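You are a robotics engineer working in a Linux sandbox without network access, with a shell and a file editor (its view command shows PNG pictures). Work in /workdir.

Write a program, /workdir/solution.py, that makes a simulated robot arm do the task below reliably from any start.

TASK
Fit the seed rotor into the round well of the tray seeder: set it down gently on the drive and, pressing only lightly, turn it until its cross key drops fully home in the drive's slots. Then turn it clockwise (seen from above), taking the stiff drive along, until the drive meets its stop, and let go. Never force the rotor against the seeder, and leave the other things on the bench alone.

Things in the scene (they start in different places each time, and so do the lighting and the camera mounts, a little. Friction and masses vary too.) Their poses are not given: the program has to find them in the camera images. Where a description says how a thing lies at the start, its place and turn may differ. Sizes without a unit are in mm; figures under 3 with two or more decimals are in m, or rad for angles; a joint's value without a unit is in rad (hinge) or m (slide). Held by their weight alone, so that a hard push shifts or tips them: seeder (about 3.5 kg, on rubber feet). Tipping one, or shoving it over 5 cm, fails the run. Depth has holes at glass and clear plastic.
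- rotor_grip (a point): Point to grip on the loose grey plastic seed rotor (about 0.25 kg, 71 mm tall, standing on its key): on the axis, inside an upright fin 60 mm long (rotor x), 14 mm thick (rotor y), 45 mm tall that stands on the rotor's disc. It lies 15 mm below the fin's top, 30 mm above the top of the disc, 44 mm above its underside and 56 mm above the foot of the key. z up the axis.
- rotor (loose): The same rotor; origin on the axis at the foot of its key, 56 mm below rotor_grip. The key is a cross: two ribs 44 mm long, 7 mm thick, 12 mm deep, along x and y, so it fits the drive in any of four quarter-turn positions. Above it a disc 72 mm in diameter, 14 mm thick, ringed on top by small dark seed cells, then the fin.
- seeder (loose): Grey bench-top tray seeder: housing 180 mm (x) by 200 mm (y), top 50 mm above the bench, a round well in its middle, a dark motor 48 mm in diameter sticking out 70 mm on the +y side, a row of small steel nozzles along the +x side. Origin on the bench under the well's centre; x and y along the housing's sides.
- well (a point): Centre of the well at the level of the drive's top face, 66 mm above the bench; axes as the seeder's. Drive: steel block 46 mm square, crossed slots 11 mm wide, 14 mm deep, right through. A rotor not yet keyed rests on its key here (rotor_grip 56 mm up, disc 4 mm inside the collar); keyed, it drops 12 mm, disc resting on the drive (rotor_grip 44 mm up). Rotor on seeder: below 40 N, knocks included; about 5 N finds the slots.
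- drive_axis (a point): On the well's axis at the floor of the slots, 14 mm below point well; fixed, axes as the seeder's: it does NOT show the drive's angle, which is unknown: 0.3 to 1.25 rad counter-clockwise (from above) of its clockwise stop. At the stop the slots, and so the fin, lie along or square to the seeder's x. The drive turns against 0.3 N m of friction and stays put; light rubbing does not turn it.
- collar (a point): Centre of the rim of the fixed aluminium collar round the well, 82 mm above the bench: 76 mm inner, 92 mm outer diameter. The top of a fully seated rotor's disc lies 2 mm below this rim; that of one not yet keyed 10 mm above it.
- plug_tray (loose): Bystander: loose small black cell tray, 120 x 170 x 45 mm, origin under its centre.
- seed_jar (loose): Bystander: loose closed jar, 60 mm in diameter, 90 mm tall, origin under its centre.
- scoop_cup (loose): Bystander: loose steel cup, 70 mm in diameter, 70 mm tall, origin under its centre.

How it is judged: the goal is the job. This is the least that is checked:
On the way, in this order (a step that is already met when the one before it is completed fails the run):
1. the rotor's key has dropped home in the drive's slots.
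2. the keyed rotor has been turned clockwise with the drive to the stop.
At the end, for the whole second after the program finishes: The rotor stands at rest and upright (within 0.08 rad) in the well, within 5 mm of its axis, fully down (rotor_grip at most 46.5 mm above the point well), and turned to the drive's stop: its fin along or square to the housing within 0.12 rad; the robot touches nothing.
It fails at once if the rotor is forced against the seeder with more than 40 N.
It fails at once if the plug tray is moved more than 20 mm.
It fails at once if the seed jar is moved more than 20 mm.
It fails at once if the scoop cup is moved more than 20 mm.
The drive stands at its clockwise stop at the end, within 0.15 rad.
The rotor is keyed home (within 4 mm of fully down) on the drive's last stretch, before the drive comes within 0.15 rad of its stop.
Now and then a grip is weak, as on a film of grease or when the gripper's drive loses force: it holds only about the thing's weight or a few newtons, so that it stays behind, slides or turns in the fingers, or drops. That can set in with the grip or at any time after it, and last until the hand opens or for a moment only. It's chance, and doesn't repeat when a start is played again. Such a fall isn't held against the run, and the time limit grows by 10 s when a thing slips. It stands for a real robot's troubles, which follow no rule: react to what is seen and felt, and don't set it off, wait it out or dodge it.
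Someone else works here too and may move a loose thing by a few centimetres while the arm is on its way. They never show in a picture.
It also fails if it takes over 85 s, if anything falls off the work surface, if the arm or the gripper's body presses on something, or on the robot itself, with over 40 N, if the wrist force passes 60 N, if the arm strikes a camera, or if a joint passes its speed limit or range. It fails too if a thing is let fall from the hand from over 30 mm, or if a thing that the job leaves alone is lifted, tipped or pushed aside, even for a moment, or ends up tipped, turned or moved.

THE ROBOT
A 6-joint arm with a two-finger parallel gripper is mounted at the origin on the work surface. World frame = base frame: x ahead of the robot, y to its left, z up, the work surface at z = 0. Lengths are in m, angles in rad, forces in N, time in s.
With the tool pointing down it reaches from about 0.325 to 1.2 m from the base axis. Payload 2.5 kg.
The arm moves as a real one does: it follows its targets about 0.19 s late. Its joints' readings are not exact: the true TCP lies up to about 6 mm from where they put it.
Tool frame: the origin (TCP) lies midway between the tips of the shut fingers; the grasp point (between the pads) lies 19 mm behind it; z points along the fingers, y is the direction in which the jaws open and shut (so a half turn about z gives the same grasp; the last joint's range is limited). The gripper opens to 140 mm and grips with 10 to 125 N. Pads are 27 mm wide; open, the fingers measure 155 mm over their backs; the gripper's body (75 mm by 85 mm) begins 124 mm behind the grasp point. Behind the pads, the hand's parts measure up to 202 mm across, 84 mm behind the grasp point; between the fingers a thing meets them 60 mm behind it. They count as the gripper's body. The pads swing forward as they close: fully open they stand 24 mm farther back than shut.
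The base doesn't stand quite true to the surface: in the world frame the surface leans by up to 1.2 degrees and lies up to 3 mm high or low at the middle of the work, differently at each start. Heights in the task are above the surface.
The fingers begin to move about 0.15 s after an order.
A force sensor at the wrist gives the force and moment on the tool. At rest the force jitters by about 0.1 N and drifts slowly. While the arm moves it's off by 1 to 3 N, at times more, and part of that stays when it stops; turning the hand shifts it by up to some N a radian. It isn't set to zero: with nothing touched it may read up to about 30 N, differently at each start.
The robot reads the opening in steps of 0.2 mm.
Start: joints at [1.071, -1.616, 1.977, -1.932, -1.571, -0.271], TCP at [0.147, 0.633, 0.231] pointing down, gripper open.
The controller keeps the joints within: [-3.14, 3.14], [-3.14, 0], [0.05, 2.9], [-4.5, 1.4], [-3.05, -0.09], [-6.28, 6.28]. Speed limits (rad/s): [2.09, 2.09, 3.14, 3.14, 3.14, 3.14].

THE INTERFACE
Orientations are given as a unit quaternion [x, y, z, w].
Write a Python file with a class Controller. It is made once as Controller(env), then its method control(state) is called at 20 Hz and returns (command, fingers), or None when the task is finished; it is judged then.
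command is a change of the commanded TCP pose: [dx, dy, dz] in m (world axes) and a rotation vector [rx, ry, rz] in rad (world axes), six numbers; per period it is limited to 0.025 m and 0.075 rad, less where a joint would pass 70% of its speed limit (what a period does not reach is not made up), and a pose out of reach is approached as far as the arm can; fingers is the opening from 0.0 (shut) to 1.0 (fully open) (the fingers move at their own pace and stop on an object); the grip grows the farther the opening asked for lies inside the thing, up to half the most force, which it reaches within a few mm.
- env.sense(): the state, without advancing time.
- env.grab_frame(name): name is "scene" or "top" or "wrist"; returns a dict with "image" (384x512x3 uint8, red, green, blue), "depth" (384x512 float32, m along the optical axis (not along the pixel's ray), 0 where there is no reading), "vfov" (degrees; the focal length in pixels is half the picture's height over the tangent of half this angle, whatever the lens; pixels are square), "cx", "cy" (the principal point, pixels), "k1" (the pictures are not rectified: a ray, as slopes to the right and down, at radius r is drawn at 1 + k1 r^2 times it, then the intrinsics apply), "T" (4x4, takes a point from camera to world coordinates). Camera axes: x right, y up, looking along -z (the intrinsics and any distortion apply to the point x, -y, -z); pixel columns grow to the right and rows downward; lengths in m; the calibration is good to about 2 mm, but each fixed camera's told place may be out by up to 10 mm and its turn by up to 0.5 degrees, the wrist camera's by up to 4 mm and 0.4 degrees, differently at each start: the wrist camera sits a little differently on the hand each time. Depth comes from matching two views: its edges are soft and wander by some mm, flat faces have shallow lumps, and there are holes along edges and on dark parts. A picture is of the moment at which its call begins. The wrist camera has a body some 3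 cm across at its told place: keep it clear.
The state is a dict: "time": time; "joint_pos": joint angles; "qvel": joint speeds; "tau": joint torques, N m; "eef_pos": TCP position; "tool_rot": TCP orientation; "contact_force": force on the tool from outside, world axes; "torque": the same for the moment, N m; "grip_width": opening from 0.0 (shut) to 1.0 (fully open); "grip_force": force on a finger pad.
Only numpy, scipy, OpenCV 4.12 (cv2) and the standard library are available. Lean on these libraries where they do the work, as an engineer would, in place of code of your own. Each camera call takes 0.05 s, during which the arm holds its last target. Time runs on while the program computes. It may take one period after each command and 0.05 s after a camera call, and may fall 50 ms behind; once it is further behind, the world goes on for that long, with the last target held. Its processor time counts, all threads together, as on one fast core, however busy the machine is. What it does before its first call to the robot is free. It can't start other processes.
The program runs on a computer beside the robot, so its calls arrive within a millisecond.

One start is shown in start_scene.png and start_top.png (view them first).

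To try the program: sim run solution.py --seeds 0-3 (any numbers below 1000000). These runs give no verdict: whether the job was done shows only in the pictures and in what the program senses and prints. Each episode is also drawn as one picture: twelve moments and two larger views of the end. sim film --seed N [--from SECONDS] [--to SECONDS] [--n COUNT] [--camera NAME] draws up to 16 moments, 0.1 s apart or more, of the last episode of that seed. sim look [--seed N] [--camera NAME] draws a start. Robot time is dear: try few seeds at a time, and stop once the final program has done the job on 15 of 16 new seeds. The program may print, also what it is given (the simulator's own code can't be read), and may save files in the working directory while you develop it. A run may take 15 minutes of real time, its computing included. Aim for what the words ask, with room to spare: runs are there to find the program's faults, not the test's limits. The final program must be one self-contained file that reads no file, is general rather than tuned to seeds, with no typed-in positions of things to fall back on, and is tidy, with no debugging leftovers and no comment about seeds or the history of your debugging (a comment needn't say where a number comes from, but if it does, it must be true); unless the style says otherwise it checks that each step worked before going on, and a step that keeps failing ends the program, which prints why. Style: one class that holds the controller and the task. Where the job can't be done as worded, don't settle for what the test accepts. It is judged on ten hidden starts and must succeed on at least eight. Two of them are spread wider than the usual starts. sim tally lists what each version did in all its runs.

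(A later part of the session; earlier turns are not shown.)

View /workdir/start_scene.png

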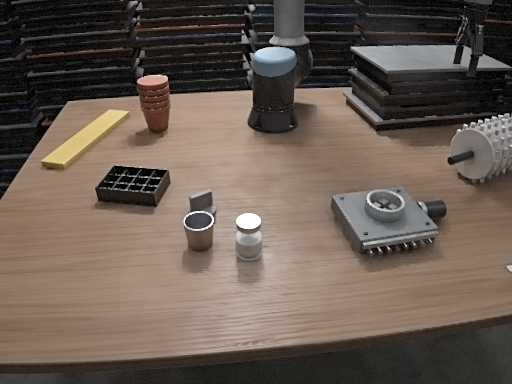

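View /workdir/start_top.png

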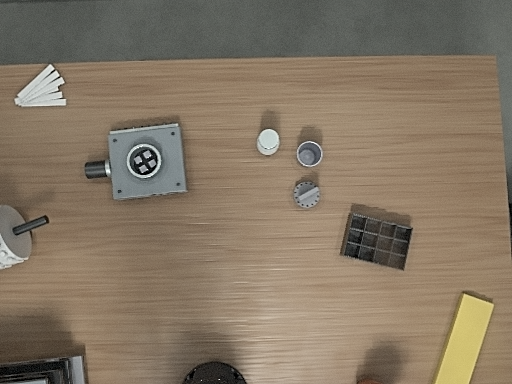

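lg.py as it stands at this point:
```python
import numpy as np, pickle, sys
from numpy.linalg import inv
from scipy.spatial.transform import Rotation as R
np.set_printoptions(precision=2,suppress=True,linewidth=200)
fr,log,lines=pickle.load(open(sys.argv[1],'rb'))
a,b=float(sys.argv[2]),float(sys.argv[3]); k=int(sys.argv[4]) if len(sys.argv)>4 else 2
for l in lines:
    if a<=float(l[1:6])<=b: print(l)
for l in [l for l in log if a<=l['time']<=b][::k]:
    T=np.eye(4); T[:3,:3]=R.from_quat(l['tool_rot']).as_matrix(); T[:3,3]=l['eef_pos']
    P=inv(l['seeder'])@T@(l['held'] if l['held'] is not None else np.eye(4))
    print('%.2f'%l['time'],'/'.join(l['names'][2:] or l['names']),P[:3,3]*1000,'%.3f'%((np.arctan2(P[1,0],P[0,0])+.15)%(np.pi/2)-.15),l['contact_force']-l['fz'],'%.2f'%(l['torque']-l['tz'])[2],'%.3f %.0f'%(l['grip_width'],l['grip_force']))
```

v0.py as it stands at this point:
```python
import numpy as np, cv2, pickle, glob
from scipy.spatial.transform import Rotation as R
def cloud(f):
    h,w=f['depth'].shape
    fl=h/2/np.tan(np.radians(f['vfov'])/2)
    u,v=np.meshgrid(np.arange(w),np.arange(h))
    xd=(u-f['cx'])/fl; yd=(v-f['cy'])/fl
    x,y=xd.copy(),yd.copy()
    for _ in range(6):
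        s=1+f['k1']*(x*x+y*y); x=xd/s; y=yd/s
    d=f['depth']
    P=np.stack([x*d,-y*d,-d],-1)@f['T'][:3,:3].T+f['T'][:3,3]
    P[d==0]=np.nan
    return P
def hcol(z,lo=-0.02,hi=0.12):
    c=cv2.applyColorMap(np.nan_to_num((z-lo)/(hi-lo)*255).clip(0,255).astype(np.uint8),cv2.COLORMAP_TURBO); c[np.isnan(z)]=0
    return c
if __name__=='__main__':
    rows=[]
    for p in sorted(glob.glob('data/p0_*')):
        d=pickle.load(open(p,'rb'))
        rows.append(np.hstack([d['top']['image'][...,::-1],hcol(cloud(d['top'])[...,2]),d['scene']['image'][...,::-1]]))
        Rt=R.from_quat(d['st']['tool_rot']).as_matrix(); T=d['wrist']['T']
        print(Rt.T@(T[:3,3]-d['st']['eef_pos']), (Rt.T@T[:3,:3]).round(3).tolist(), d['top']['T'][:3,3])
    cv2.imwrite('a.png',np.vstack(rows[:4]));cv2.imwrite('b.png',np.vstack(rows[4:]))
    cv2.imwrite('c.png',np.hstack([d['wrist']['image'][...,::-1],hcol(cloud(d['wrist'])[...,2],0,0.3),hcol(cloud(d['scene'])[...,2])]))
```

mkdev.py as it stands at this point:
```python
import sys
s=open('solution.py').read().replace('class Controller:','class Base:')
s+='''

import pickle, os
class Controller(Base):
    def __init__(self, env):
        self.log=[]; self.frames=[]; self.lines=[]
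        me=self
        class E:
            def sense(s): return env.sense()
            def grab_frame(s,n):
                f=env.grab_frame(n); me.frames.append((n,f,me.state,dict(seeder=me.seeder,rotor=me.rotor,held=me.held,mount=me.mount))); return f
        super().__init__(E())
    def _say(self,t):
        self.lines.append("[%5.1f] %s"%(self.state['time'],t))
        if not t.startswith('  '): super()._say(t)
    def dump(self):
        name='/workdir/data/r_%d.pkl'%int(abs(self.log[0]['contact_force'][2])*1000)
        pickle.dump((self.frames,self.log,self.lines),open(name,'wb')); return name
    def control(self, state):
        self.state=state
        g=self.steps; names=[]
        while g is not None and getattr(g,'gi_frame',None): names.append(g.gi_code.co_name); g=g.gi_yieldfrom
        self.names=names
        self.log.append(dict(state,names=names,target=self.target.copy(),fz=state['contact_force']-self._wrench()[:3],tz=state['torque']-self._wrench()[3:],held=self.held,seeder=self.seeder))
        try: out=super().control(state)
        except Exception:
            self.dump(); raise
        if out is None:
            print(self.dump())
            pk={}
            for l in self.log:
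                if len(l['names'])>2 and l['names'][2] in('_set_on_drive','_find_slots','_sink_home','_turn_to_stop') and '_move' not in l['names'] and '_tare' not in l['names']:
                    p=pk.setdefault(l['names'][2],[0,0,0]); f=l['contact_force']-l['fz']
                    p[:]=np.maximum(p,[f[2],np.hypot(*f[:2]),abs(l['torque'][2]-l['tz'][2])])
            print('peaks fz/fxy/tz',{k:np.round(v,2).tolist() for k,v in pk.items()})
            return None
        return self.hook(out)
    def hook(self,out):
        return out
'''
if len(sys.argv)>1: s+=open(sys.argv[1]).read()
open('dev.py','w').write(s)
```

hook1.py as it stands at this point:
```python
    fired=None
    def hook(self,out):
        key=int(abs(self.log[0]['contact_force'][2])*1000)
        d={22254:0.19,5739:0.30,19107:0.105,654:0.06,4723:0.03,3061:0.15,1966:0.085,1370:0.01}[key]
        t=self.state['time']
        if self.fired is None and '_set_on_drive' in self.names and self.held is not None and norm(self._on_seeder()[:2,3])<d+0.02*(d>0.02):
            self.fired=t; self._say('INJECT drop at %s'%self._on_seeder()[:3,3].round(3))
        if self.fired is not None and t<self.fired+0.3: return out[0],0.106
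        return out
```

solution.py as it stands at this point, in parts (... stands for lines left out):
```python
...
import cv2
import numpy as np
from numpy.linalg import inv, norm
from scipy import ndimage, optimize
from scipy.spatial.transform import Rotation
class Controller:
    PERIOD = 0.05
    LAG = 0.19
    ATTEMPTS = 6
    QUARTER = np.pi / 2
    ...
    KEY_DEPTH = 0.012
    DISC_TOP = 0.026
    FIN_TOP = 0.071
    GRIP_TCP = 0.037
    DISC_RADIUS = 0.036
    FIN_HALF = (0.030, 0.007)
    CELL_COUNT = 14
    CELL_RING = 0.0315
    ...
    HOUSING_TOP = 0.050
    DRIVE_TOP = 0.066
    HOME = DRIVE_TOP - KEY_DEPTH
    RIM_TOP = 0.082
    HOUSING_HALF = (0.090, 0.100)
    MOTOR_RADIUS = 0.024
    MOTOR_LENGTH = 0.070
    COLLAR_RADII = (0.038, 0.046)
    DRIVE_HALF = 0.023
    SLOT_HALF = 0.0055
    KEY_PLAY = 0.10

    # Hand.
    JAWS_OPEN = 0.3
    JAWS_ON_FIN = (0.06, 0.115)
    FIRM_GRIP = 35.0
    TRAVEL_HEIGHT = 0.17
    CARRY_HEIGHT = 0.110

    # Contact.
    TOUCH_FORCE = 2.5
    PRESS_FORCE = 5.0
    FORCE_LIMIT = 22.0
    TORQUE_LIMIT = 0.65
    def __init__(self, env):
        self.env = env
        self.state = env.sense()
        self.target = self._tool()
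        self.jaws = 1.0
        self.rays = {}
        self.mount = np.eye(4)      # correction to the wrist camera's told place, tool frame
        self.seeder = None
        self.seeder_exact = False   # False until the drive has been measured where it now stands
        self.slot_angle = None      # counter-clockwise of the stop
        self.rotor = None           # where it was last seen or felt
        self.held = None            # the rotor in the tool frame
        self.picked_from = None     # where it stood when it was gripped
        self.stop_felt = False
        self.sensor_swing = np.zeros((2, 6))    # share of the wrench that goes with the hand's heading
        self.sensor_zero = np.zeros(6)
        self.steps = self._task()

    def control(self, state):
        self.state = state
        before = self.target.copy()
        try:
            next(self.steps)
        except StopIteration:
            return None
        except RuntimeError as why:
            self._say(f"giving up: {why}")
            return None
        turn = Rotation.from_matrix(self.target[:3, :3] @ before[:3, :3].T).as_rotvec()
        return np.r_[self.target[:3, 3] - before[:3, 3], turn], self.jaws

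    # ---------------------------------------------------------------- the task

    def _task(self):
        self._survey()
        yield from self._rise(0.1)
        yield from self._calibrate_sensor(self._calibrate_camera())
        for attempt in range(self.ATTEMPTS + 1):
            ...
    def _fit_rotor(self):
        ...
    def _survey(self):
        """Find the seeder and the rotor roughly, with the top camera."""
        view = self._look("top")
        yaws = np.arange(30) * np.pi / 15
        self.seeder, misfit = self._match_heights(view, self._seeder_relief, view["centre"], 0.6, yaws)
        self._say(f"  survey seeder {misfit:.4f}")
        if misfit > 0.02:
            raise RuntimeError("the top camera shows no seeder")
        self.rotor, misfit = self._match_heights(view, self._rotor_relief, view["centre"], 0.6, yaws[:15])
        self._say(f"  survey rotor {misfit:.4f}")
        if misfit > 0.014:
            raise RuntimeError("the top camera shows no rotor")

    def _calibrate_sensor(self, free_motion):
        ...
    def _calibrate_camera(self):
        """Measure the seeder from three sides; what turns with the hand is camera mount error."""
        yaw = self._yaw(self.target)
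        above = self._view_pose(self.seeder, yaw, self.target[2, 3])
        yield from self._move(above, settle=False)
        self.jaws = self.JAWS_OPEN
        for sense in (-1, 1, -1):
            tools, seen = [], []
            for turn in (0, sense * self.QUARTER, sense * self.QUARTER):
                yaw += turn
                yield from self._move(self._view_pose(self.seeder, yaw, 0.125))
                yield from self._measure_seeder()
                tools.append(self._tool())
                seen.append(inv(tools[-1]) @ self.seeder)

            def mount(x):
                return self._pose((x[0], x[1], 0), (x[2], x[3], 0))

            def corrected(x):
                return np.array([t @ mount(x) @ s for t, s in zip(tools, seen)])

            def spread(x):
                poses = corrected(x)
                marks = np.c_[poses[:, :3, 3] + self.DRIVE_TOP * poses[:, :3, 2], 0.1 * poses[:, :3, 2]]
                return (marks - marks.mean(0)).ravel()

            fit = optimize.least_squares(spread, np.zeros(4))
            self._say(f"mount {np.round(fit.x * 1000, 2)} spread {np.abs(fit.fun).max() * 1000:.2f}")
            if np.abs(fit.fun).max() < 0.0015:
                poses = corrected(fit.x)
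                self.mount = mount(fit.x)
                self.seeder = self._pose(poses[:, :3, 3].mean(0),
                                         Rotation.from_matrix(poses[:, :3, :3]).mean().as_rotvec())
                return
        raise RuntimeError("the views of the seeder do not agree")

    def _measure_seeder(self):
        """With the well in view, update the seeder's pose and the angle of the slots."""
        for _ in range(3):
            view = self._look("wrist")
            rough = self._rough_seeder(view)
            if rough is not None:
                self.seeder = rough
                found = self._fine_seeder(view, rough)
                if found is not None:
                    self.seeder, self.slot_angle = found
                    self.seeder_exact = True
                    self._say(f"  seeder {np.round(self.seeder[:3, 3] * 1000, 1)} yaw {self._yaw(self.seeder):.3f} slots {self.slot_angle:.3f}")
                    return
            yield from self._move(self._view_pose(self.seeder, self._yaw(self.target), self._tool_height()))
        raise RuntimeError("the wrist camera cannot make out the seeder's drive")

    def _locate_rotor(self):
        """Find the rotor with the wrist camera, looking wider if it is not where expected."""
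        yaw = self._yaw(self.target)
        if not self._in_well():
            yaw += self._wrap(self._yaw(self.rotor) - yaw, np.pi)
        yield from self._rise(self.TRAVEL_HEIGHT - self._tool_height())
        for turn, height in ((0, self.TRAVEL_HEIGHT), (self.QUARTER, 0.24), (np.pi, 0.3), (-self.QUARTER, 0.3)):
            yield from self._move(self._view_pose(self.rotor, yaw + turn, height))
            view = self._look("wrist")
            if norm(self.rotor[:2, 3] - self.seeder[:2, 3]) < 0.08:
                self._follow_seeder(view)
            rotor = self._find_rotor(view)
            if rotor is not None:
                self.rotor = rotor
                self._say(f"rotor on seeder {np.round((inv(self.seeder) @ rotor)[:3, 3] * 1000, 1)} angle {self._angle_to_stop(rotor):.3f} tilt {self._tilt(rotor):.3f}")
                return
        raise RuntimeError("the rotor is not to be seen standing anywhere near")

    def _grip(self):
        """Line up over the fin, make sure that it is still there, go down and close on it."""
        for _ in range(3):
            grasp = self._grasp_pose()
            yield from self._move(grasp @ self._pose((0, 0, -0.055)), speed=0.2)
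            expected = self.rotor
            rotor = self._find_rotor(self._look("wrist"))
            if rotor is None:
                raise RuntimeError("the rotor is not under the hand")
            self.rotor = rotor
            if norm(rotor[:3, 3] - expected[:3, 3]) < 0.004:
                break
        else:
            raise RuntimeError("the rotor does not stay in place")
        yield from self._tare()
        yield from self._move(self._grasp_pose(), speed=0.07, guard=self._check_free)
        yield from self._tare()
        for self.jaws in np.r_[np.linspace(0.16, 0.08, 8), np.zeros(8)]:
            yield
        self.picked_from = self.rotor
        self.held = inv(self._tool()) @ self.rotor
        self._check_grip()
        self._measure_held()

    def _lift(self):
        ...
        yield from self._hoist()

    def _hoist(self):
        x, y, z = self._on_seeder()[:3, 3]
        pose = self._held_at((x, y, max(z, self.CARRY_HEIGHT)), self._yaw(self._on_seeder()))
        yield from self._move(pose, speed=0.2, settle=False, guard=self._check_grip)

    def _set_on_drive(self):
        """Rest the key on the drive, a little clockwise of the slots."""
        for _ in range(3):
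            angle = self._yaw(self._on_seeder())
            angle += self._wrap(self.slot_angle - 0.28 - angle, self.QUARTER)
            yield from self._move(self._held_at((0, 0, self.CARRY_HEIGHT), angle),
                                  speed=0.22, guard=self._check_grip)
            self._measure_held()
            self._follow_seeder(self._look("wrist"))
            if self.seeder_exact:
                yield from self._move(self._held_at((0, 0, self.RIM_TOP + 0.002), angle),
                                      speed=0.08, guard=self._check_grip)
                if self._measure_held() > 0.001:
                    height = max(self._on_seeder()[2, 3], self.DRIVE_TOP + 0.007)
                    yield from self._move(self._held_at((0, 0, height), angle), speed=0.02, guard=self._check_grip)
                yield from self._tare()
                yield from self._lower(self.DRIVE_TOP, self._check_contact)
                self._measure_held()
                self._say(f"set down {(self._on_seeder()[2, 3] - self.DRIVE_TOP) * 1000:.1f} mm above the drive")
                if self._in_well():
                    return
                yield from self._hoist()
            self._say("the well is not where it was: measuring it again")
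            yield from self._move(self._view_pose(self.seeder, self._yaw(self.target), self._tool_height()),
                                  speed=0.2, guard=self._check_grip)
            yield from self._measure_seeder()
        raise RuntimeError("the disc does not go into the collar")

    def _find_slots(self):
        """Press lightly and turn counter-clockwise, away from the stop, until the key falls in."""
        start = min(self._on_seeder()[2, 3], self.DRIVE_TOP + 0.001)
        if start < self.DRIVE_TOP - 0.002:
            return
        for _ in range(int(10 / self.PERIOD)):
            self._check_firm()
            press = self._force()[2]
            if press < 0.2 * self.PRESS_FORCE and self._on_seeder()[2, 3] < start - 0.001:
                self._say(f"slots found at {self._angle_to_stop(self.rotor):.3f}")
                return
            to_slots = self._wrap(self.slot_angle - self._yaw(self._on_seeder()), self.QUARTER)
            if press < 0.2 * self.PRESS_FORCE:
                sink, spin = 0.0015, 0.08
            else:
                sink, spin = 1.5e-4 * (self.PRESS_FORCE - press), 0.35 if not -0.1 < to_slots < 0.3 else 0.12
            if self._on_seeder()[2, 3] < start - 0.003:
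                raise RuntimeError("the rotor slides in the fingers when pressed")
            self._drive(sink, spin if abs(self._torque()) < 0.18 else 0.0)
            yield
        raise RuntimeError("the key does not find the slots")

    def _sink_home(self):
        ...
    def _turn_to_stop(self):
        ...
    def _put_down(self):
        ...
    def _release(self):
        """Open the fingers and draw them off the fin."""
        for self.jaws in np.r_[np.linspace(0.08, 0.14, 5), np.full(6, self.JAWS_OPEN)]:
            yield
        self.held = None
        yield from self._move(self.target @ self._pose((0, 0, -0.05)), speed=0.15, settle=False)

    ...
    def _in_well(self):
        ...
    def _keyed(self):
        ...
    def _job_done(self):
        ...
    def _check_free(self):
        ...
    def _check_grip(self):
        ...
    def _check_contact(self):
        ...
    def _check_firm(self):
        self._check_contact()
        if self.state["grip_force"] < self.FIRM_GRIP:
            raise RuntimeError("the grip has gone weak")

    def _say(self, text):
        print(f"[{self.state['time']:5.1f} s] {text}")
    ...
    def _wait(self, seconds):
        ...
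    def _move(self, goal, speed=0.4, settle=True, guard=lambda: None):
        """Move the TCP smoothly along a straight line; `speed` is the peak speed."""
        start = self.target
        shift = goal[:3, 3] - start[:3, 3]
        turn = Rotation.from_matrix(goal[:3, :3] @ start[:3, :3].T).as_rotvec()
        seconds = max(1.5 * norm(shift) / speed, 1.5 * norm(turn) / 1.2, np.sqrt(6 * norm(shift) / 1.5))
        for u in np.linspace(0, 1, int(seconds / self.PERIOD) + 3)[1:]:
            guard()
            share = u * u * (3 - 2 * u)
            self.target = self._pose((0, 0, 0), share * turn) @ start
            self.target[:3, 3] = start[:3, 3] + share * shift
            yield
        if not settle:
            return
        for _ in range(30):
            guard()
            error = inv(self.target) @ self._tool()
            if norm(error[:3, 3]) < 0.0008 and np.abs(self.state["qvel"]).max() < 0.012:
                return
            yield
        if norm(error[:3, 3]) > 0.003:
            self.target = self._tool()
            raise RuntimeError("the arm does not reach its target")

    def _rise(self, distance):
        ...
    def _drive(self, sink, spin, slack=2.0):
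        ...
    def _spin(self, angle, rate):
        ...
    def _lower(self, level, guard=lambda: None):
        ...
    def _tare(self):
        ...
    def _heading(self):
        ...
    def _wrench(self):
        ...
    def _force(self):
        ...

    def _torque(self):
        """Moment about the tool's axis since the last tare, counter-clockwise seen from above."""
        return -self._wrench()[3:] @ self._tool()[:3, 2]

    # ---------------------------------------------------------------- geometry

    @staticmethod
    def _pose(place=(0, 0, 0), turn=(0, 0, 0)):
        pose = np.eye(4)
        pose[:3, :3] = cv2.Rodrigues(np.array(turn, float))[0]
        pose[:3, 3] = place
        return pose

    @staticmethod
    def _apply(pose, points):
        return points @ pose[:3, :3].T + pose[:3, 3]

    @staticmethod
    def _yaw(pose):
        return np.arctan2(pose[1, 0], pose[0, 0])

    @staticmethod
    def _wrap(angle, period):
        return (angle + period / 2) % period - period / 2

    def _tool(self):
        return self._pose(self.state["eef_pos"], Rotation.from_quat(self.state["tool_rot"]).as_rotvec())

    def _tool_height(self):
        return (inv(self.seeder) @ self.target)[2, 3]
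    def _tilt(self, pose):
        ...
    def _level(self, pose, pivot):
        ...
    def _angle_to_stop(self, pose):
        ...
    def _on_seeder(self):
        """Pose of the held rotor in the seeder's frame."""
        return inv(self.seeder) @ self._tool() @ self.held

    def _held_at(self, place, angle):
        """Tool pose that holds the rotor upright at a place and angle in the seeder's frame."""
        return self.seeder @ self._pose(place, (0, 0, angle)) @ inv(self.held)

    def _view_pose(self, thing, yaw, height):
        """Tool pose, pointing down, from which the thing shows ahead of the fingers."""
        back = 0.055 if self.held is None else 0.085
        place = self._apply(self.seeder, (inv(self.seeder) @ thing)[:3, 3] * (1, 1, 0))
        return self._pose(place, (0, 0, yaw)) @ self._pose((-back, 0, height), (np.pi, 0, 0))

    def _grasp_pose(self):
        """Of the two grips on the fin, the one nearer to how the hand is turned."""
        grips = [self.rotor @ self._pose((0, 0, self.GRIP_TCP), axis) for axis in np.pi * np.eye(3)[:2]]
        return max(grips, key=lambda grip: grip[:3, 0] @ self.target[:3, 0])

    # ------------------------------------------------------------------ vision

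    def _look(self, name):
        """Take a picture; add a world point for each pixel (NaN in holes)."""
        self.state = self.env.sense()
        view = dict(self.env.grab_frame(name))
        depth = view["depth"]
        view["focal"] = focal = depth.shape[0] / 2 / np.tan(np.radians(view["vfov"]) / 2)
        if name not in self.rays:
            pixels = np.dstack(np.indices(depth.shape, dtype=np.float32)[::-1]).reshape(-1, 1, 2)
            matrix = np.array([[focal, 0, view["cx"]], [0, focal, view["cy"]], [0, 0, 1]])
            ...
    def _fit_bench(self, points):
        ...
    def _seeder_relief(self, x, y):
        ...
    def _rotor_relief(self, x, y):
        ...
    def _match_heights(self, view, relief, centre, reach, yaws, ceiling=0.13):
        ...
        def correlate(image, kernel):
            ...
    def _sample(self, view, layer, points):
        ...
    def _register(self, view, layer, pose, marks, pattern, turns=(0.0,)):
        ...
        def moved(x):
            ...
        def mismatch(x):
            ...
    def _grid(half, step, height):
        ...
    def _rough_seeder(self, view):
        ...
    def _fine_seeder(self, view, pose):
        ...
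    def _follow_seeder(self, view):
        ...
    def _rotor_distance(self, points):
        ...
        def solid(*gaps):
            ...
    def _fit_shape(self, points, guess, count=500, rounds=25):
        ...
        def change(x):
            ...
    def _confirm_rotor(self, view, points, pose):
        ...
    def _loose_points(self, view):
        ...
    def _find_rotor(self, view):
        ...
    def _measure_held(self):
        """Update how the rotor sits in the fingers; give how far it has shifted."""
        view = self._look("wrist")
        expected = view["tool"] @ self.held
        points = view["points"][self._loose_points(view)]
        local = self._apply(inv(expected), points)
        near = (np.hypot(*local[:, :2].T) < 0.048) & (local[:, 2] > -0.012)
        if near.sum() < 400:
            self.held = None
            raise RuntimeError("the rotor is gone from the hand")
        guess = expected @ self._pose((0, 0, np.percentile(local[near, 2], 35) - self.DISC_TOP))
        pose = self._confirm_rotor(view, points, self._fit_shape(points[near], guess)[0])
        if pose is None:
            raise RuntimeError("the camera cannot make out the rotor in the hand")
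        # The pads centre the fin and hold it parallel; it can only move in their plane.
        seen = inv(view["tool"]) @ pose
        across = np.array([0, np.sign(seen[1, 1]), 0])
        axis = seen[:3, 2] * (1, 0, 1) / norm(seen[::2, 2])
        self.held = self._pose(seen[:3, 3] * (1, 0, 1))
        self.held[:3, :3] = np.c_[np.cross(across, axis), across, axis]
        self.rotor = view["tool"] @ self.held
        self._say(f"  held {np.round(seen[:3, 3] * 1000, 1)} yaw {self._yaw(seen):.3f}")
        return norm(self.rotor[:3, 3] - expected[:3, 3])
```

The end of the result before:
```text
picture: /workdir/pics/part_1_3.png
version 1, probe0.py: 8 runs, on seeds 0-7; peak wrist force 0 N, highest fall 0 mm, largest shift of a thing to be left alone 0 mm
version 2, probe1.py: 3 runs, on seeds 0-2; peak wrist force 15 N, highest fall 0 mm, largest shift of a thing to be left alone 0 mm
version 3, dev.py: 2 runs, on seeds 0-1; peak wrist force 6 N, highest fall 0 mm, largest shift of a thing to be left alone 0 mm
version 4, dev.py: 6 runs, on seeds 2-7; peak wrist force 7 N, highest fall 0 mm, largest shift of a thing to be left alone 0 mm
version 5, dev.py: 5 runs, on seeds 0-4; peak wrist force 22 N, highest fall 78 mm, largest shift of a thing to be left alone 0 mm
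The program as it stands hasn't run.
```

```bash
cd /workdir; python3 - <<'E'
d=open('mkdev.py').read()
d=d.replace("        return self.hook(out)","        if state['time']>83 and not hasattr(self,'dumped'): self.dumped=self.dump()\n        return self.hook(out)")
open('mkdev.py','w').write(d)
E
sed 's/^        return out$/        if t>28: self.dump(); return None\n        return out/' hook1.py > hook2.py; python3 mkdev.py hook2.py; sim run dev.py --seeds 3; python3 lg.py data/r_654.pkl 19.8 26 3
```

```text
seed 3: ran (29.34 s, 0.89 s of it while the program computed)
  peaks (forces smoothed over 0.04 s; joint_speed as a share of its limit): {'wrist_N': 4.96, 'joint_speed': 0.4}; upsets: ['rotor was moved 25 mm at 4.8 s']
  printed:
    [ 10.4 s] mount [ 0.26  0.66 -2.98  2.53] spread 0.06
    [ 12.9 s] rotor on seeder [  18.8 -305.7   -0.5] angle 0.336 tilt 0.000
    [ 16.8 s] attempt 1 broken off: the grip has gone weak
    [ 19.9 s] rotor on seeder [  19.1 -305.9   -0.6] angle 0.338 tilt 0.000
    [ 27.0 s] INJECT drop at [ 0.005 -0.074  0.11 ]
seed 3 drawn, picture: /workdir/pics/film_25_3.png
1 run
[ 19.9]   shape: disc 1591 fin 706 share 0.98 tilt 0.008
[ 19.9]   cells: 0.87 shift [ 0.3 -0.1] 0.029
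[ 19.9] rotor on seeder [  19.1 -305.9   -0.6] angle 0.338 tilt 0.000
[ 21.1]   shape: disc 2219 fin 1094 share 0.94 tilt 0.002
[ 21.1]   cells: 0.94 shift [-0.3 -0.3] -0.002
[ 23.7]   shape: disc 2374 fin 649 share 0.97 tilt 0.004
[ 23.7]   cells: 0.81 shift [ 0.2 -0.4] -0.013
[ 23.7]   held [-0.4 -0.3 37.2] yaw -3.139
[ 24.5]   shape: disc 2328 fin 675 share 0.98 tilt 0.007
[ 24.5]   cells: 0.86 shift [-0.2  0.3] -0.007
[ 24.5]   held [-0.2 -0.2 37. ] yaw -3.140
19.84 _move [  75.04 -287.34  168.62] 0.339 [ 0.03  0.32 -0.04] -0.01 0.299 0
20.04 _grip/_move [  75.71 -287.11  168.53] 0.339 [-0.29  0.61  0.26] -0.02 0.299 0
20.19 _grip/_move [  73.22 -288.12  164.98] 0.339 [0.   0.16 0.37] 0.00 0.299 0
20.34 _grip/_move [  64.28 -291.19  152.62] 0.339 [-0.57  0.65  0.26] -0.01 0.299 0
20.49 _grip/_move [  50.57 -295.79  133.86] 0.338 [-0.85 -0.22  1.08] 0.00 0.299 0
20.64 _grip/_move [  35.95 -300.54  113.98] 0.338 [-0.74  0.21 -0.89] -0.02 0.299 0
20.79 _grip/_move [  24.83 -303.96   99.01] 0.338 [-0.81 -0.58 -1.74] -0.01 0.299 0
20.94 _grip/_move [  20.32 -305.36   93.02] 0.338 [-0.17  0.41 -0.06] -0.01 0.299 0
21.09 _grip/_move [  19.37 -305.78   91.71] 0.338 [-0.57  0.03 -0.34] -0.01 0.299 0
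21.29 _grip/_tare [  19.15 -305.86   91.39] 0.338 [-0.56  0.12  0.04] -0.01 0.299 0
21.44 _grip/_move [  19.13 -305.88   91.2 ] 0.338 [ 0.01 -0.02  0.21] -0.00 0.299 0
21.59 _grip/_move [  19.23 -305.91   89.26] 0.338 [-0.31 -0.19  0.34] 0.01 0.299 0
21.74 _grip/_move [  19.26 -305.94   84.26] 0.338 [0.42 0.02 0.34] -0.00 0.299 0
21.89 _grip/_move [  19.33 -305.96   76.68] 0.338 [ 0.31 -0.14 -0.23] 0.00 0.299 0
22.04 _grip/_move [  19.43 -306.02   67.62] 0.338 [ 0.34  0.13 -0.44] 0.00 0.299 0
22.19 _grip/_move [  19.46 -305.96   58.05] 0.338 [ 0.12 -0.01 -0.01] -0.00 0.299 0
22.34 _grip/_move [  19.53 -305.97   49.26] 0.338 [-0.73  0.83  0.36] 0.00 0.299 0
22.49 _grip/_move [  19.55 -305.93   42.26] 0.338 [-0.33 -0.09  0.16] -0.00 0.299 0
22.64 _grip/_move [  19.58 -305.94   38.23] 0.338 [ 0.27 -0.22 -0.18] 0.00 0.299 0
22.79 _grip/_move [  19.6  -305.97   36.98] 0.338 [ 0.28  0.14 -0.08] 0.01 0.299 0
22.94 _grip/_tare [  19.62 -305.97   36.73] 0.338 [0.3  0.1  0.12] -0.01 0.299 0
23.09 _grip [  19.65 -305.98   36.67] 0.338 [ 0.17 -0.11  0.05] 0.01 0.299 0
23.24 _grip [  19.64 -305.98   36.67] 0.338 [ 0.14  0.05 -0.07] 0.00 0.138 0
23.39 _grip [  19.64 -305.98   36.67] 0.338 [ 0.19 -0.02  0.08] -0.01 0.104 0
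23.54 _grip [  19.88 -306.16   36.91] 0.338 [0.4  0.21 2.81] 0.01 0.086 61
23.69 _grip [  19.89 -306.15   36.9 ] 0.338 [0.26 0.05 2.78] -0.01 0.086 61
23.89 _lift/_move [  20.22 -306.06   -0.25] 0.338 [ 1.15 -0.2   0.54] 0.00 0.086 61
24.04 _lift/_move [  19.71 -305.67    0.66] 0.338 [ 0.51  0.19 -3.6 ] 0.01 0.086 61
24.19 _lift/_move [  19.69 -305.68    4.29] 0.338 [-0.27 -0.02 -3.43] -0.01 0.086 61
24.34 _lift/_move [  19.79 -305.73    7.76] 0.338 [-0.13  0.22 -3.54] 0.00 0.086 61
24.49 _lift/_move [  19.78 -305.71    8.96] 0.338 [-0.08 -0.11 -3.33] -0.00 0.086 61
24.69 _lift/_hoist/_move [  19.49 -305.67    9.92] 0.338 [ 0.2  -0.33 -3.86] 0.01 0.086 61
24.84 _lift/_hoist/_move [  19.35 -305.55   17.27] 0.338 [ 0.29  0.01 -5.25] 0.01 0.086 61
24.99 _lift/_hoist/_move [  19.48 -305.66   34.8 ] 0.338 [-0.17  0.95 -3.87] 0.00 0.086 61
25.14 _lift/_hoist/_move [  19.68 -305.81   58.61] 0.338 [ 0.21  0.02 -3.61] -0.00 0.086 61
25.29 _lift/_hoist/_move [  19.8  -305.9    82.72] 0.338 [ 0.68  0.05 -2.77] 0.01 0.086 61
25.44 _set_on_drive/_move [  19.82 -305.91  100.59] 0.338 [ 0.02 -0.14 -1.96] 0.01 0.086 61
25.59 _set_on_drive/_move [  19.6  -304.74  107.75] 0.340 [-0.04 -0.75 -2.89] 0.01 0.086 61
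25.74 _set_on_drive/_move [  19.05 -298.65  109.31] 0.350 [-0.32 -0.1  -3.47] 0.01 0.086 61
25.89 _set_on_drive/_move [  18.25 -285.94  109.65] 0.373 [-0.2  -0.67 -2.94] -0.00 0.086 61
```

```bash
cd /workdir; sed 's/^        return out$/        if self.fired and t>self.fired+6: self.dump(); return None\n        return out/' hook1.py > hook2.py; python3 mkdev.py hook2.py; sim run dev.py --seeds 3; python3 lg.py data/r_654.pkl 19.8 36 3 | tail -60
```

```text
seed 3: ran (27.78 s, 1.23 s of it while the program computed)
  peaks (forces smoothed over 0.04 s; joint_speed as a share of its limit): {'wrist_N': 4.96, 'joint_speed': 0.4}; upsets: ['rotor was moved 25 mm at 5.1 s']
  printed:
    [ 10.7 s] mount [ 0.26  0.65 -3.03  2.65] spread 0.05
    [ 13.2 s] rotor on seeder [  18.4 -305.8   -0.5] angle 0.335 tilt 0.000
    [ 20.5 s] INJECT drop at [ 0.005 -0.074  0.11 ]
    [ 25.2 s] set down 2.7 mm above the drive
    [ 25.8 s] the well is not where it was: measuring it again
seed 3 drawn, picture: /workdir/pics/film_26_3.png
1 run
[ 20.5] INJECT drop at [ 0.005 -0.074  0.11 ]
[ 21.3]   shape: disc 2344 fin 550 share 0.96 tilt 0.352
[ 21.3]   cells: 0.90 shift [0.2 0.1] 0.021
[ 21.3]   held [ 15.1 -15.2  66.9] yaw -3.134
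[ 21.3]   rough: misfit 0.0150 collar 0.95 outline 0.94 rise 0.5
[ 21.3]   seeder change [-0.7 -1.5 -0.1] 0.010
[ 22.3]   shape: disc 2345 fin 569 share 0.97 tilt 0.219
[ 22.3]   cells: 0.91 shift [0.1 0.3] 0.021
[ 22.3]   held [ 15.8 -15.2  67. ] yaw -3.134
[ 25.2]   shape: disc 2357 fin 556 share 0.97 tilt 0.221
[ 25.2]   cells: 0.90 shift [ 0.1 -0.1] -0.003
[ 25.2]   held [ 15.3 -15.2  67. ] yaw -3.135
[ 25.2] set down 2.7 mm above the drive
[ 25.8] the well is not where it was: measuring it again
19.82 _set_on_drive/_move [  13.12 -205.89  109.74] 0.516 [ 1.59 -2.01 -2.59] -0.02 0.086 61
19.97 _set_on_drive/_move [  11.23 -175.2   109.73] 0.571 [-0.77 -0.18 -2.68] -0.00 0.086 61
20.12 _set_on_drive/_move [   9.27 -143.62  109.71] 0.628 [-0.23 -0.86 -4.54] -0.01 0.086 61
20.27 _set_on_drive/_move [   7.29 -112.39  109.71] 0.684 [ 0.62  0.15 -3.4 ] -0.01 0.086 61
20.42 _set_on_drive/_move [  5.38 -82.81 109.72] 0.737 [-0.15 -0.31 -4.18] -0.01 0.086 61
20.57 _set_on_drive/_move [  3.63 -56.06 109.73] 0.785 [ 1.16  0.31 -3.32] -0.01 0.086 61
20.72 _set_on_drive/_move [  2.32 -33.42 109.93] 0.826 [-4.23  2.24  7.34] 0.03 0.107 6
20.87 _set_on_drive/_move [  1.1  -16.02 109.94] 0.858 [ 0.35  1.42 -0.24] -0.00 0.106 1
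21.02 _set_on_drive/_move [  0.13  -5.2  109.76] 0.877 [-0.25  1.26 -3.99] -0.01 0.062 60
21.17 _set_on_drive/_move [ -0.23  -1.14 109.7 ] 0.884 [ 0.23  0.25 -3.3 ] 0.01 0.062 60
21.48 _set_on_drive/_move [-10.1  -11.98  79.81] 0.887 [ 0.42  0.1  -3.39] -0.00 0.062 60
21.63 _set_on_drive/_move [ -9.31 -10.87  79.86] 0.887 [ 0.96  1.37 -3.34] -0.01 0.062 60
21.78 _set_on_drive/_move [-6.57 -6.47 80.4 ] 0.887 [ 0.66  0.64 -3.47] -0.02 0.062 60
21.93 _set_on_drive/_move [-3.23 -2.06 81.9 ] 0.886 [-0.96 -0.84 -3.32] -0.03 0.062 60
22.08 _set_on_drive/_move [-1.15 -0.6  83.17] 0.886 [ 0.1   0.01 -4.04] -0.04 0.062 60
22.23 _set_on_drive/_move [-0.52 -0.12 83.57] 0.886 [ 0.13  0.03 -3.51] -0.04 0.062 60
22.43 _set_on_drive/_tare [-0.75 -0.43 83.48] 0.886 [ 0.14  0.3  -3.41] -0.04 0.062 60
22.58 _set_on_drive/_lower [-0.75 -0.42 83.47] 0.886 [ 0.06 -0.01  0.  ] 0.01 0.062 60
22.73 _set_on_drive/_lower [-0.74 -0.4  83.31] 0.886 [0.09 0.12 0.17] -0.01 0.062 60
22.88 _set_on_drive/_lower [-0.71 -0.41 82.61] 0.886 [-0.01  0.13 -0.  ] -0.00 0.062 60
23.03 _set_on_drive/_lower [-0.72 -0.42 81.53] 0.886 [ 0.53 -0.11  0.06] 0.00 0.062 60
23.18 _set_on_drive/_lower [-0.72 -0.4  80.35] 0.886 [0.28 0.19 0.27] 0.01 0.062 60
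23.33 _set_on_drive/_lower [-0.72 -0.42 79.15] 0.886 [ 0.64 -0.21 -0.07] -0.00 0.062 60
23.48 _set_on_drive/_lower [-0.74 -0.4  77.94] 0.886 [ 0.27  0.26 -0.3 ] 0.01 0.062 60
23.63 _set_on_drive/_lower [-0.74 -0.42 76.73] 0.886 [ 0.34 -0.01 -0.11] 0.00 0.062 60
23.78 _set_on_drive/_lower [-0.72 -0.42 75.56] 0.886 [-0.15  0.22 -0.12] 0.00 0.062 60
23.93 _set_on_drive/_lower [-0.73 -0.4  74.35] 0.886 [0.05 0.15 0.25] 0.01 0.062 60
24.08 _set_on_drive/_lower [-0.74 -0.43 73.17] 0.886 [ 0.31  0.28 -0.02] -0.00 0.062 60
24.23 _set_on_drive/_lower [-0.74 -0.41 72.12] 0.886 [-0.22  0.22  0.05] -0.00 0.062 60
24.38 _set_on_drive/_lower [-0.73 -0.43 71.2 ] 0.886 [-0.17  0.52  0.08] 0.00 0.062 60
24.53 _set_on_drive/_lower [-0.72 -0.42 70.43] 0.886 [0.05 0.06 0.04] 0.01 0.062 60
24.68 _set_on_drive/_lower [-0.71 -0.41 69.77] 0.886 [ 0.06 -0.    0.23] -0.00 0.062 60
24.83 _set_on_drive/_lower [-0.67 -0.42 69.21] 0.886 [-0.28  0.01  0.78] 0.01 0.062 60
24.98 _set_on_drive/_lower [-0.6  -0.43 68.8 ] 0.886 [-1.22 -0.02  2.42] 0.07 0.062 61
25.13 _set_on_drive/_lower/_wait [-0.52 -0.45 68.53] 0.886 [-2.01  0.01  4.4 ] 0.13 0.062 61
25.33 _set_on_drive/_hoist/_move [-0.26 -0.11 68.76] 0.886 [-1.5  -0.07  3.32] 0.10 0.062 61
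25.48 _set_on_drive/_hoist/_move [-0.6  -0.08 70.68] 0.886 [ 0.1  -0.45 -0.83] -0.01 0.062 60
25.63 _set_on_drive/_hoist/_move [-0.63 -0.04 81.26] 0.886 [ 0.43 -0.31 -0.32] 0.01 0.062 60
25.78 _set_on_drive/_hoist/_move [-0.35 -0.15 96.69] 0.886 [-0.02  0.02  0.81] 0.01 0.062 60
25.93 _set_on_drive/_move [  0.04   0.3  106.33] 0.886 [-0.45 -1.09  0.2 ] 0.00 0.062 60
26.08 _set_on_drive/_move [  3.9    5.15 108.71] 0.887 [-2.01 -0.49 -1.24] 0.01 0.062 60
26.23 _set_on_drive/_move [ 13.34  16.34 109.19] 0.889 [-0.23 -0.3   0.37] 0.03 0.062 60
26.38 _set_on_drive/_move [ 26.12  30.96 109.59] 0.892 [ 1.72 -0.88 -0.53] 0.03 0.062 60
```

```bash
cd /workdir; python3 - <<'E'
s=open('solution.py').read()
def rep(a,b):
    global s
    assert s.count(a)==1,(s.count(a),a); s=s.replace(a,b)
def between(a,b,new):
    global s
    i=s.index(a); j=s.index(b,i); s=s[:i]+new+s[j:]
rep("        self.target = self._tool()\n        self.jaws","        self.target = self._tool()\n        self.commanded = self._tool()\n        self.jaws")
rep("        before = self.target.copy()\n","")
between("        turn = Rotation.from_matrix(self.target[:3, :3] @ before","    # ---------------------------------------------------------------- the task",'''        shift, turn = self._difference(self.commanded, self.target)
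        share = 1 / max(1.0, norm(shift) / 0.024, norm(turn) / 0.072)
        self.commanded = self._advance(self.commanded, share * shift, share * turn)
        return share * np.r_[shift, turn], self.jaws

''')
rep('''        shift = goal[:3, 3] - start[:3, 3]
        turn = Rotation.from_matrix(goal[:3, :3] @ start[:3, :3].T).as_rotvec()
''','''        shift, turn = self._difference(start, goal)
''')
rep('''            self.target = self._pose((0, 0, 0), share * turn) @ start
            self.target[:3, 3] = start[:3, 3] + share * shift
''','''            self.target = self._advance(start, share * shift, share * turn)
''')
rep('''            self.target = self._tool()
            raise RuntimeError("the arm does not''','''            self.target = self.commanded = self._tool()
            raise RuntimeError("the arm does not''')
rep('''    @staticmethod
    def _apply(''','''    @staticmethod
    def _difference(start, goal):
        """Shift and rotation vector from one pose to another, in world axes."""
        return goal[:3, 3] - start[:3, 3], Rotation.from_matrix(goal[:3, :3] @ start[:3, :3].T).as_rotvec()

    def _advance(self, pose, shift, turn):
        moved = self._pose(turn=turn) @ pose
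        moved[:3, 3] = pose[:3, 3] + shift
        return moved

    @staticmethod
    def _apply(''')
rep("JAWS_ON_FIN = (0.06, 0.115)","JAWS_ON_FIN = (0.03, 0.115)")
rep('''        yaw = self._yaw(self.target)
        above =''','''        yaw = self._yaw(self.target) + self.QUARTER
        above =''')
between("        yaw = self._yaw(self.target)\n        if not self._in_well():","            view = self._look",'''        yaw = self._yaw(self._grasp_pose())
        unwind = np.copysign(self.QUARTER, self.state["joint_pos"][5])
        yield from self._rise(self.TRAVEL_HEIGHT - self._tool_height())
        for look, height in enumerate((self.TRAVEL_HEIGHT, 0.25, 0.33)):
            yield from self._move(self._view_pose(self.rotor, yaw + look * unwind, height))
''')
rep('''        for _ in range(3):
            grasp = self._grasp_pose()
            yield from self._move(grasp @ self._pose((0, 0, -0.055)), speed=0.2)
''','''        for _ in range(3):
            yield from self._move(self._grasp_pose() @ self._pose((0, 0, -0.06)), speed=0.2)
''')
between("    def _set_on_drive","    def _find_slots",'''    def _set_on_drive(self):
        """Rest the key on the drive, a little clockwise of the slots."""
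        for _ in range(4):
            angle = self._yaw(self._on_seeder())
            angle += self._wrap(self.slot_angle - 0.28 - angle, self.QUARTER)
            yield from self._move(self._held_at((0, 0, self.CARRY_HEIGHT), angle),
                                  speed=0.22, guard=self._check_contact)
            if self._measure_held() > 0.003:
                self._say("the rotor has shifted in the fingers: lining it up again")
                yield from self._hoist()
                continue
            self._follow_seeder(self._look("wrist"))
            if self.seeder_exact:
                yield from self._enter_collar(angle)
                if self._in_well():
                    return
                yield from self._hoist()
            self._say("the well is not where it was: measuring it again")
            yield from self._move(self._view_pose(self.seeder, self._yaw(self.target), self._tool_height()),
                                  speed=0.2, guard=self._check_contact)
            yield from self._measure_seeder()
        raise RuntimeError("the disc does not go into the collar")

    def _enter_collar(self, angle):
        yield from self._move(self._held_at((0, 0, self.RIM_TOP + 0.002), angle),
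                              speed=0.08, guard=self._check_contact)
        if self._measure_held() > 0.001:
            height = max(self._on_seeder()[2, 3], self.DRIVE_TOP + 0.007)
            yield from self._move(self._held_at((0, 0, height), angle), speed=0.02, guard=self._check_contact)
        yield from self._tare()
        yield from self._lower(self.DRIVE_TOP, self._check_contact)
        self._measure_held()
        self._say(f"set down {(self._on_seeder()[2, 3] - self.DRIVE_TOP) * 1000:.1f} mm above the drive")

''')
between('''        for self.jaws in np.r_[np.linspace(0.08, 0.14, 5)''',"        yield from self._move(self.target @",'''        if self.held is not None and self.state["grip_width"] > self.JAWS_ON_FIN[0]:
            self.rotor = self._tool() @ self.held
        self.held = None
        easing = self.state["grip_width"] + np.linspace(-0.005, 0.055, 5)
        for self.jaws in np.r_[easing.clip(0, self.JAWS_OPEN), np.full(6, self.JAWS_OPEN)]:
            yield
''')
rep('''            raise RuntimeError("the grip has gone weak")
''','''            raise RuntimeError("the grip has gone weak")
        if norm(self.held[:3, 3] - (0, 0, self.GRIP_TCP)) > 0.008:
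            raise RuntimeError("the rotor has slid too far in the fingers")
''')
between("    def _view_pose","    # ------------------------------------------------------------------ vision",'''    def _view_pose(self, thing, yaw, height):
        """Tool pose, pointing down, from which the thing shows ahead of the fingers."""
        back = 0.055 if self.held is None else 0.085
        place = self._apply(self.seeder, (inv(self.seeder) @ thing)[:3, 3] * (1, 1, 0))
        pose = self._pose(place, (0, 0, yaw)) @ self._pose((-back, 0, height), (np.pi, 0, 0))
        pose[:2, 3] *= max(1.0, self.NEAREST_REACH / norm(pose[:2, 3]))
        return pose

    def _grasp_pose(self):
        """Of the two grips on the fin the nearer one, unless that winds the last joint up too far."""
        def cost(grip):
            turn = self._wrap(self._yaw(grip) - self._yaw(self._tool()), 2 * np.pi)
            return abs(turn) + 10 * (abs(self.state["joint_pos"][5] - turn) > 4.0)

        return min((self.rotor @ self._pose((0, 0, self.GRIP_TCP), axis) for axis in np.pi * np.eye(3)[:2]), key=cost)

''')
rep("    TRAVEL_HEIGHT =","    NEAREST_REACH = 0.345\n    TRAVEL_HEIGHT =")
between("        # The pads centre the fin","        self.rotor = view[",'''        self.held = seen = inv(view["tool"]) @ pose
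        if abs(seen[1, 3]) < 0.0025 and norm(seen[::2, 1]) < 0.06:
            # Lying flat between the pads, the fin is centred more exactly than the camera can tell.
            across = np.array([0, np.sign(seen[1, 1]), 0])
            axis = seen[:3, 2] * (1, 0, 1) / norm(seen[::2, 2])
            self.held = self._pose(seen[:3, 3] * (1, 0, 1))
            self.held[:3, :3] = np.c_[np.cross(across, axis), across, axis]
''')
open('solution.py','w').write(s)
E
cat > hook1.py <<'E'
    fired=None
    def hook(self,out):
        key=int(abs(self.log[0]['contact_force'][2])*1000)
        d={654:0.08,3061:0.145,1966:0.135,1370:0.16}[key]
        t=self.state['time']
        if self.fired is None and '_set_on_drive' in self.names and self.held is not None and norm(self._on_seeder()[:2,3])<d:
            self.fired=t; self._say('INJECT drop at %s'%self._on_seeder()[:3,3].round(3))
        if self.fired is not None and t<self.fired+0.3: return out[0],0.106
        return out
E
python3 mkdev.py hook1.py; sim run dev.py --seeds 3,5,6,7
```

```text
seed 3: ran (49.96 s, 1.36 s of it while the program computed)
  peaks (forces smoothed over 0.04 s; joint_speed as a share of its limit): {'wrist_N': 5.38, 'joint_speed': 0.54}; upsets: ['rotor was moved 25 mm at 11.9 s']
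  printed:
    [ 10.4 s] mount [ 0.17  0.61 -3.12  2.42] spread 0.10
    [ 13.1 s] rotor on seeder [  18.1 -305.8   -0.7] angle 0.334 tilt 0.000
    [ 20.4 s] INJECT drop at [ 0.004 -0.074  0.11 ]
    [ 21.2 s] the rotor has shifted in the fingers: lining it up again
    [ 27.5 s] set down 0.4 mm above the drive
    [ 27.5 s] attempt 1 broken off: the rotor has slid too far in the fingers
    [ 30.4 s] rotor on seeder [-0.6 -0.6 65.9] angle 0.877 tilt 0.000
    [ 36.2 s] slots found at 1.078
    [ 39.3 s] sunk to 0.4 mm above home
    [ 45.4 s] stop felt at -0.012 torque 0.43 friction 0.30
    [ 48.5 s] rotor on seeder [-0.9 -0.6 54. ] angle -0.011 tilt 0.000
    [ 48.5 s] done: the rotor is home and the drive is at its stop
    /workdir/data/r_654.pkl
    peaks fz/fxy/tz {'_set_on_drive': [3.59, 0.87, 0.04], '_find_slots': [4.13, 1.37, 0.04], '_sink_home': [4.11, 1.64, 0.03], '_turn_to_stop': [0.06, 5.25, 0.52]}
seed 5: ran (32.2 s, 2.65 s of it while the program computed)
  peaks (forces smoothed over 0.04 s; joint_speed as a share of its limit): {'wrist_N': 4.08, 'joint_speed': 0.46}
  printed:
    [ 10.8 s] mount [-2.88 -0.61  0.35  0.09] spread 0.16
    [ 13.6 s] rotor on seeder [  10.6 -454.5    0. ] angle 0.943 tilt 0.000
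    [ 21.3 s] INJECT drop at [ 0.004 -0.144  0.11 ]
    [ 21.9 s] attempt 1 broken off: the rotor is not in the fingers
    [ 30.3 s] giving up: the rotor is not to be seen standing anywhere near
    /workdir/data/r_3061.pkl
    peaks fz/fxy/tz {}
seed 6: ran (51.26 s, 1.26 s of it while the program computed)
  peaks (forces smoothed over 0.04 s; joint_speed as a share of its limit): {'wrist_N': 5.92, 'joint_speed': 0.55}
  printed:
    [ 10.5 s] mount [ 0.53 -0.46 -2.15  2.48] spread 0.08
    [ 13.2 s] rotor on seeder [ 1.175e+02 -3.700e+02 -2.000e-01] angle 0.259 tilt 0.000
    [ 20.7 s] INJECT drop at [ 0.039 -0.121  0.11 ]
    [ 21.2 s] attempt 1 broken off: the rotor is not in the fingers
    [ 23.6 s] rotor on seeder [ 53.  -52.2  58.5] angle 0.768 tilt 0.549
    [ 31.1 s] the rotor has shifted in the fingers: lining it up again
    [ 36.9 s] set down 0.0 mm above the drive
    [ 39.2 s] slots found at 0.265
    [ 42.3 s] sunk to 0.1 mm above home
    [ 46.7 s] stop felt at -0.015 torque 0.41 friction 0.30
    [ 49.7 s] rotor on seeder [-0.5 -0.4 54. ] angle -0.011 tilt 0.000
    [ 49.7 s] done: the rotor is home and the drive is at its stop
    /workdir/data/r_1966.pkl
    peaks fz/fxy/tz {'_set_on_drive': [3.65, 0.57, 0.03], '_find_slots': [3.94, 1.16, 0.02], '_sink_home': [3.85, 1.03, 0.03], '_turn_to_stop': [1.41, 5.16, 0.44]}
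seed 7: ran (32.52 s, 2.67 s of it while the program computed)
  peaks (forces smoothed over 0.04 s; joint_speed as a share of its limit): {'wrist_N': 4.45, 'joint_speed': 0.5}
  printed:
    [ 10.4 s] mount [0.55 1.61 1.5  4.59] spread 0.07
    [ 13.6 s] rotor on seeder [ 179.5 -453.2    0.5] angle 1.216 tilt 0.000
    [ 21.4 s] INJECT drop at [ 0.058 -0.145  0.11 ]
    [ 22.0 s] attempt 1 broken off: the rotor is not in the fingers
    [ 30.6 s] giving up: the rotor is not to be seen standing anywhere near
    /workdir/data/r_1370.pkl
    peaks fz/fxy/tz {}
seed 3 drawn, picture: /workdir/pics/film_30_3.png
seed 5 drawn, picture: /workdir/pics/film_30_5.png
seed 6 drawn, picture: /workdir/pics/film_30_6.png
seed 7 drawn, picture: /workdir/pics/film_30_7.png
4 run
```

```bash
cd /workdir; cat > v3.py <<'E'
import numpy as np, cv2, pickle, sys
from v0 import *
rows=[]
for p in sys.argv[1:]:
    fr,log,lines=pickle.load(open(p,'rb'))
    rows.append(np.hstack([f['image'][...,::-1] for n,f,st,_ in fr[-3:]]+[hcol(cloud(fr[-3][1])[...,2],0,0.12)]))
cv2.imwrite('a.png',np.vstack(rows))
E
python3 v3.py data/r_3061.pkl data/r_1370.pkl; python3 lg.py data/r_1966.pkl 27 31.5 4
```

View /workdir/a.png

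```text
[ 28.1]   shape: disc 2339 fin 631 share 0.98 tilt 0.539
[ 28.1]   cells: 0.83 shift [-0.2  0.5] 0.015
[ 28.1]   held [ 0.3 -0.1 37.3] yaw 3.138
[ 28.8]   shape: disc 2303 fin 663 share 0.98 tilt 0.542
[ 28.8]   cells: 0.86 shift [-0.2  0.1] 0.017
[ 28.8]   held [ 0.2 -0.2 37.3] yaw 3.141
[ 31.1]   shape: disc 2278 fin 607 share 0.97 tilt 0.005
[ 31.1]   cells: 0.90 shift [-0.1 -1. ] -0.035
[ 31.1]   held [ 0.1 -0.3 43.5] yaw -3.137
[ 31.1] the rotor has shifted in the fingers: lining it up again
27.03 _grip/_move [ 73.32 -51.38  91.48] 0.773 [-0.28 -0.64 -0.27] 0.04 0.299 0
27.23 _grip/_tare [ 72.67 -51.44  90.37] 0.773 [-0.08 -0.63 -0.04] 0.04 0.299 0
27.43 _grip [ 72.6  -51.44  90.22] 0.773 [ 0.05  0.07 -0.06] -0.01 0.299 0
27.63 _grip [ 72.58 -51.45  90.21] 0.773 [0.07 0.06 0.15] -0.01 0.126 0
27.83 _grip [ 72.63 -51.43  90.26] 0.773 [-0.    0.17  0.88] -0.04 0.091 39
28.03 _grip [ 72.68 -51.44  90.28] 0.773 [0.22 0.23 1.24] -0.05 0.085 62
28.28 _lift/_move [ 53.51 -52.61  58.39] 0.775 [ 0.28  0.27 -0.67] -0.05 0.085 62
28.48 _lift/_move [ 53.37 -52.59  61.72] 0.775 [ 0.26  0.51 -2.48] -0.01 0.085 62
28.68 _lift/_move [ 53.47 -52.6   66.51] 0.775 [-0.33 -0.2  -2.58] -0.00 0.085 62
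28.93 _lift/_hoist/_move [ 53.37 -52.51  68.  ] 0.774 [-0.08  0.32 -2.85] -0.01 0.085 62
29.13 _lift/_hoist/_move [ 53.26 -52.5   71.5 ] 0.781 [ 0.8   0.03 -3.81] 0.02 0.085 62
29.33 _lift/_hoist/_move [ 53.21 -52.42  83.44] 0.792 [ 0.69  0.32 -3.06] 0.07 0.085 62
29.53 _lift/_hoist/_move [ 53.24 -52.38  98.74] 0.787 [-0.79  0.51 -0.7 ] 0.14 0.085 62
29.73 _set_on_drive/_move [ 52.77 -52.15 107.87] 0.773 [-0.84 -0.03 -1.75] 0.20 0.085 62
29.93 _set_on_drive/_move [ 48.04 -47.42 109.63] 0.701 [ 0.15  0.1  -1.62] 0.20 0.085 62
30.13 _set_on_drive/_move [ 36.29 -35.77 109.81] 0.536 [-0.29 -0.13 -2.54] 0.21 0.080 68
30.33 _set_on_drive/_move [ 21.27 -20.92 109.84] 0.326 [ 0.08  0.2  -1.05] 0.20 0.080 68
30.53 _set_on_drive/_move [  7.96  -7.89 109.84] 0.141 [-0.27 -0.26 -1.7 ] 0.20 0.080 68
30.73 _set_on_drive/_move [  1.27  -1.34 109.85] 0.047 [ 0.26  0.91 -2.2 ] 0.19 0.080 68
30.93 _set_on_drive/_move [ -0.01  -0.14 109.83] 0.029 [ 0.07  0.48 -1.41] 0.19 0.080 68
31.18 _set_on_drive/_hoist/_move [ -0.16   0.1  103.66] 0.026 [-0.13  0.41 -1.44] 0.20 0.080 68
31.38 _set_on_drive/_hoist/_move [ -0.33   0.1  105.7 ] 0.026 [-0.26  0.41 -2.1 ] 0.21 0.080 68
```

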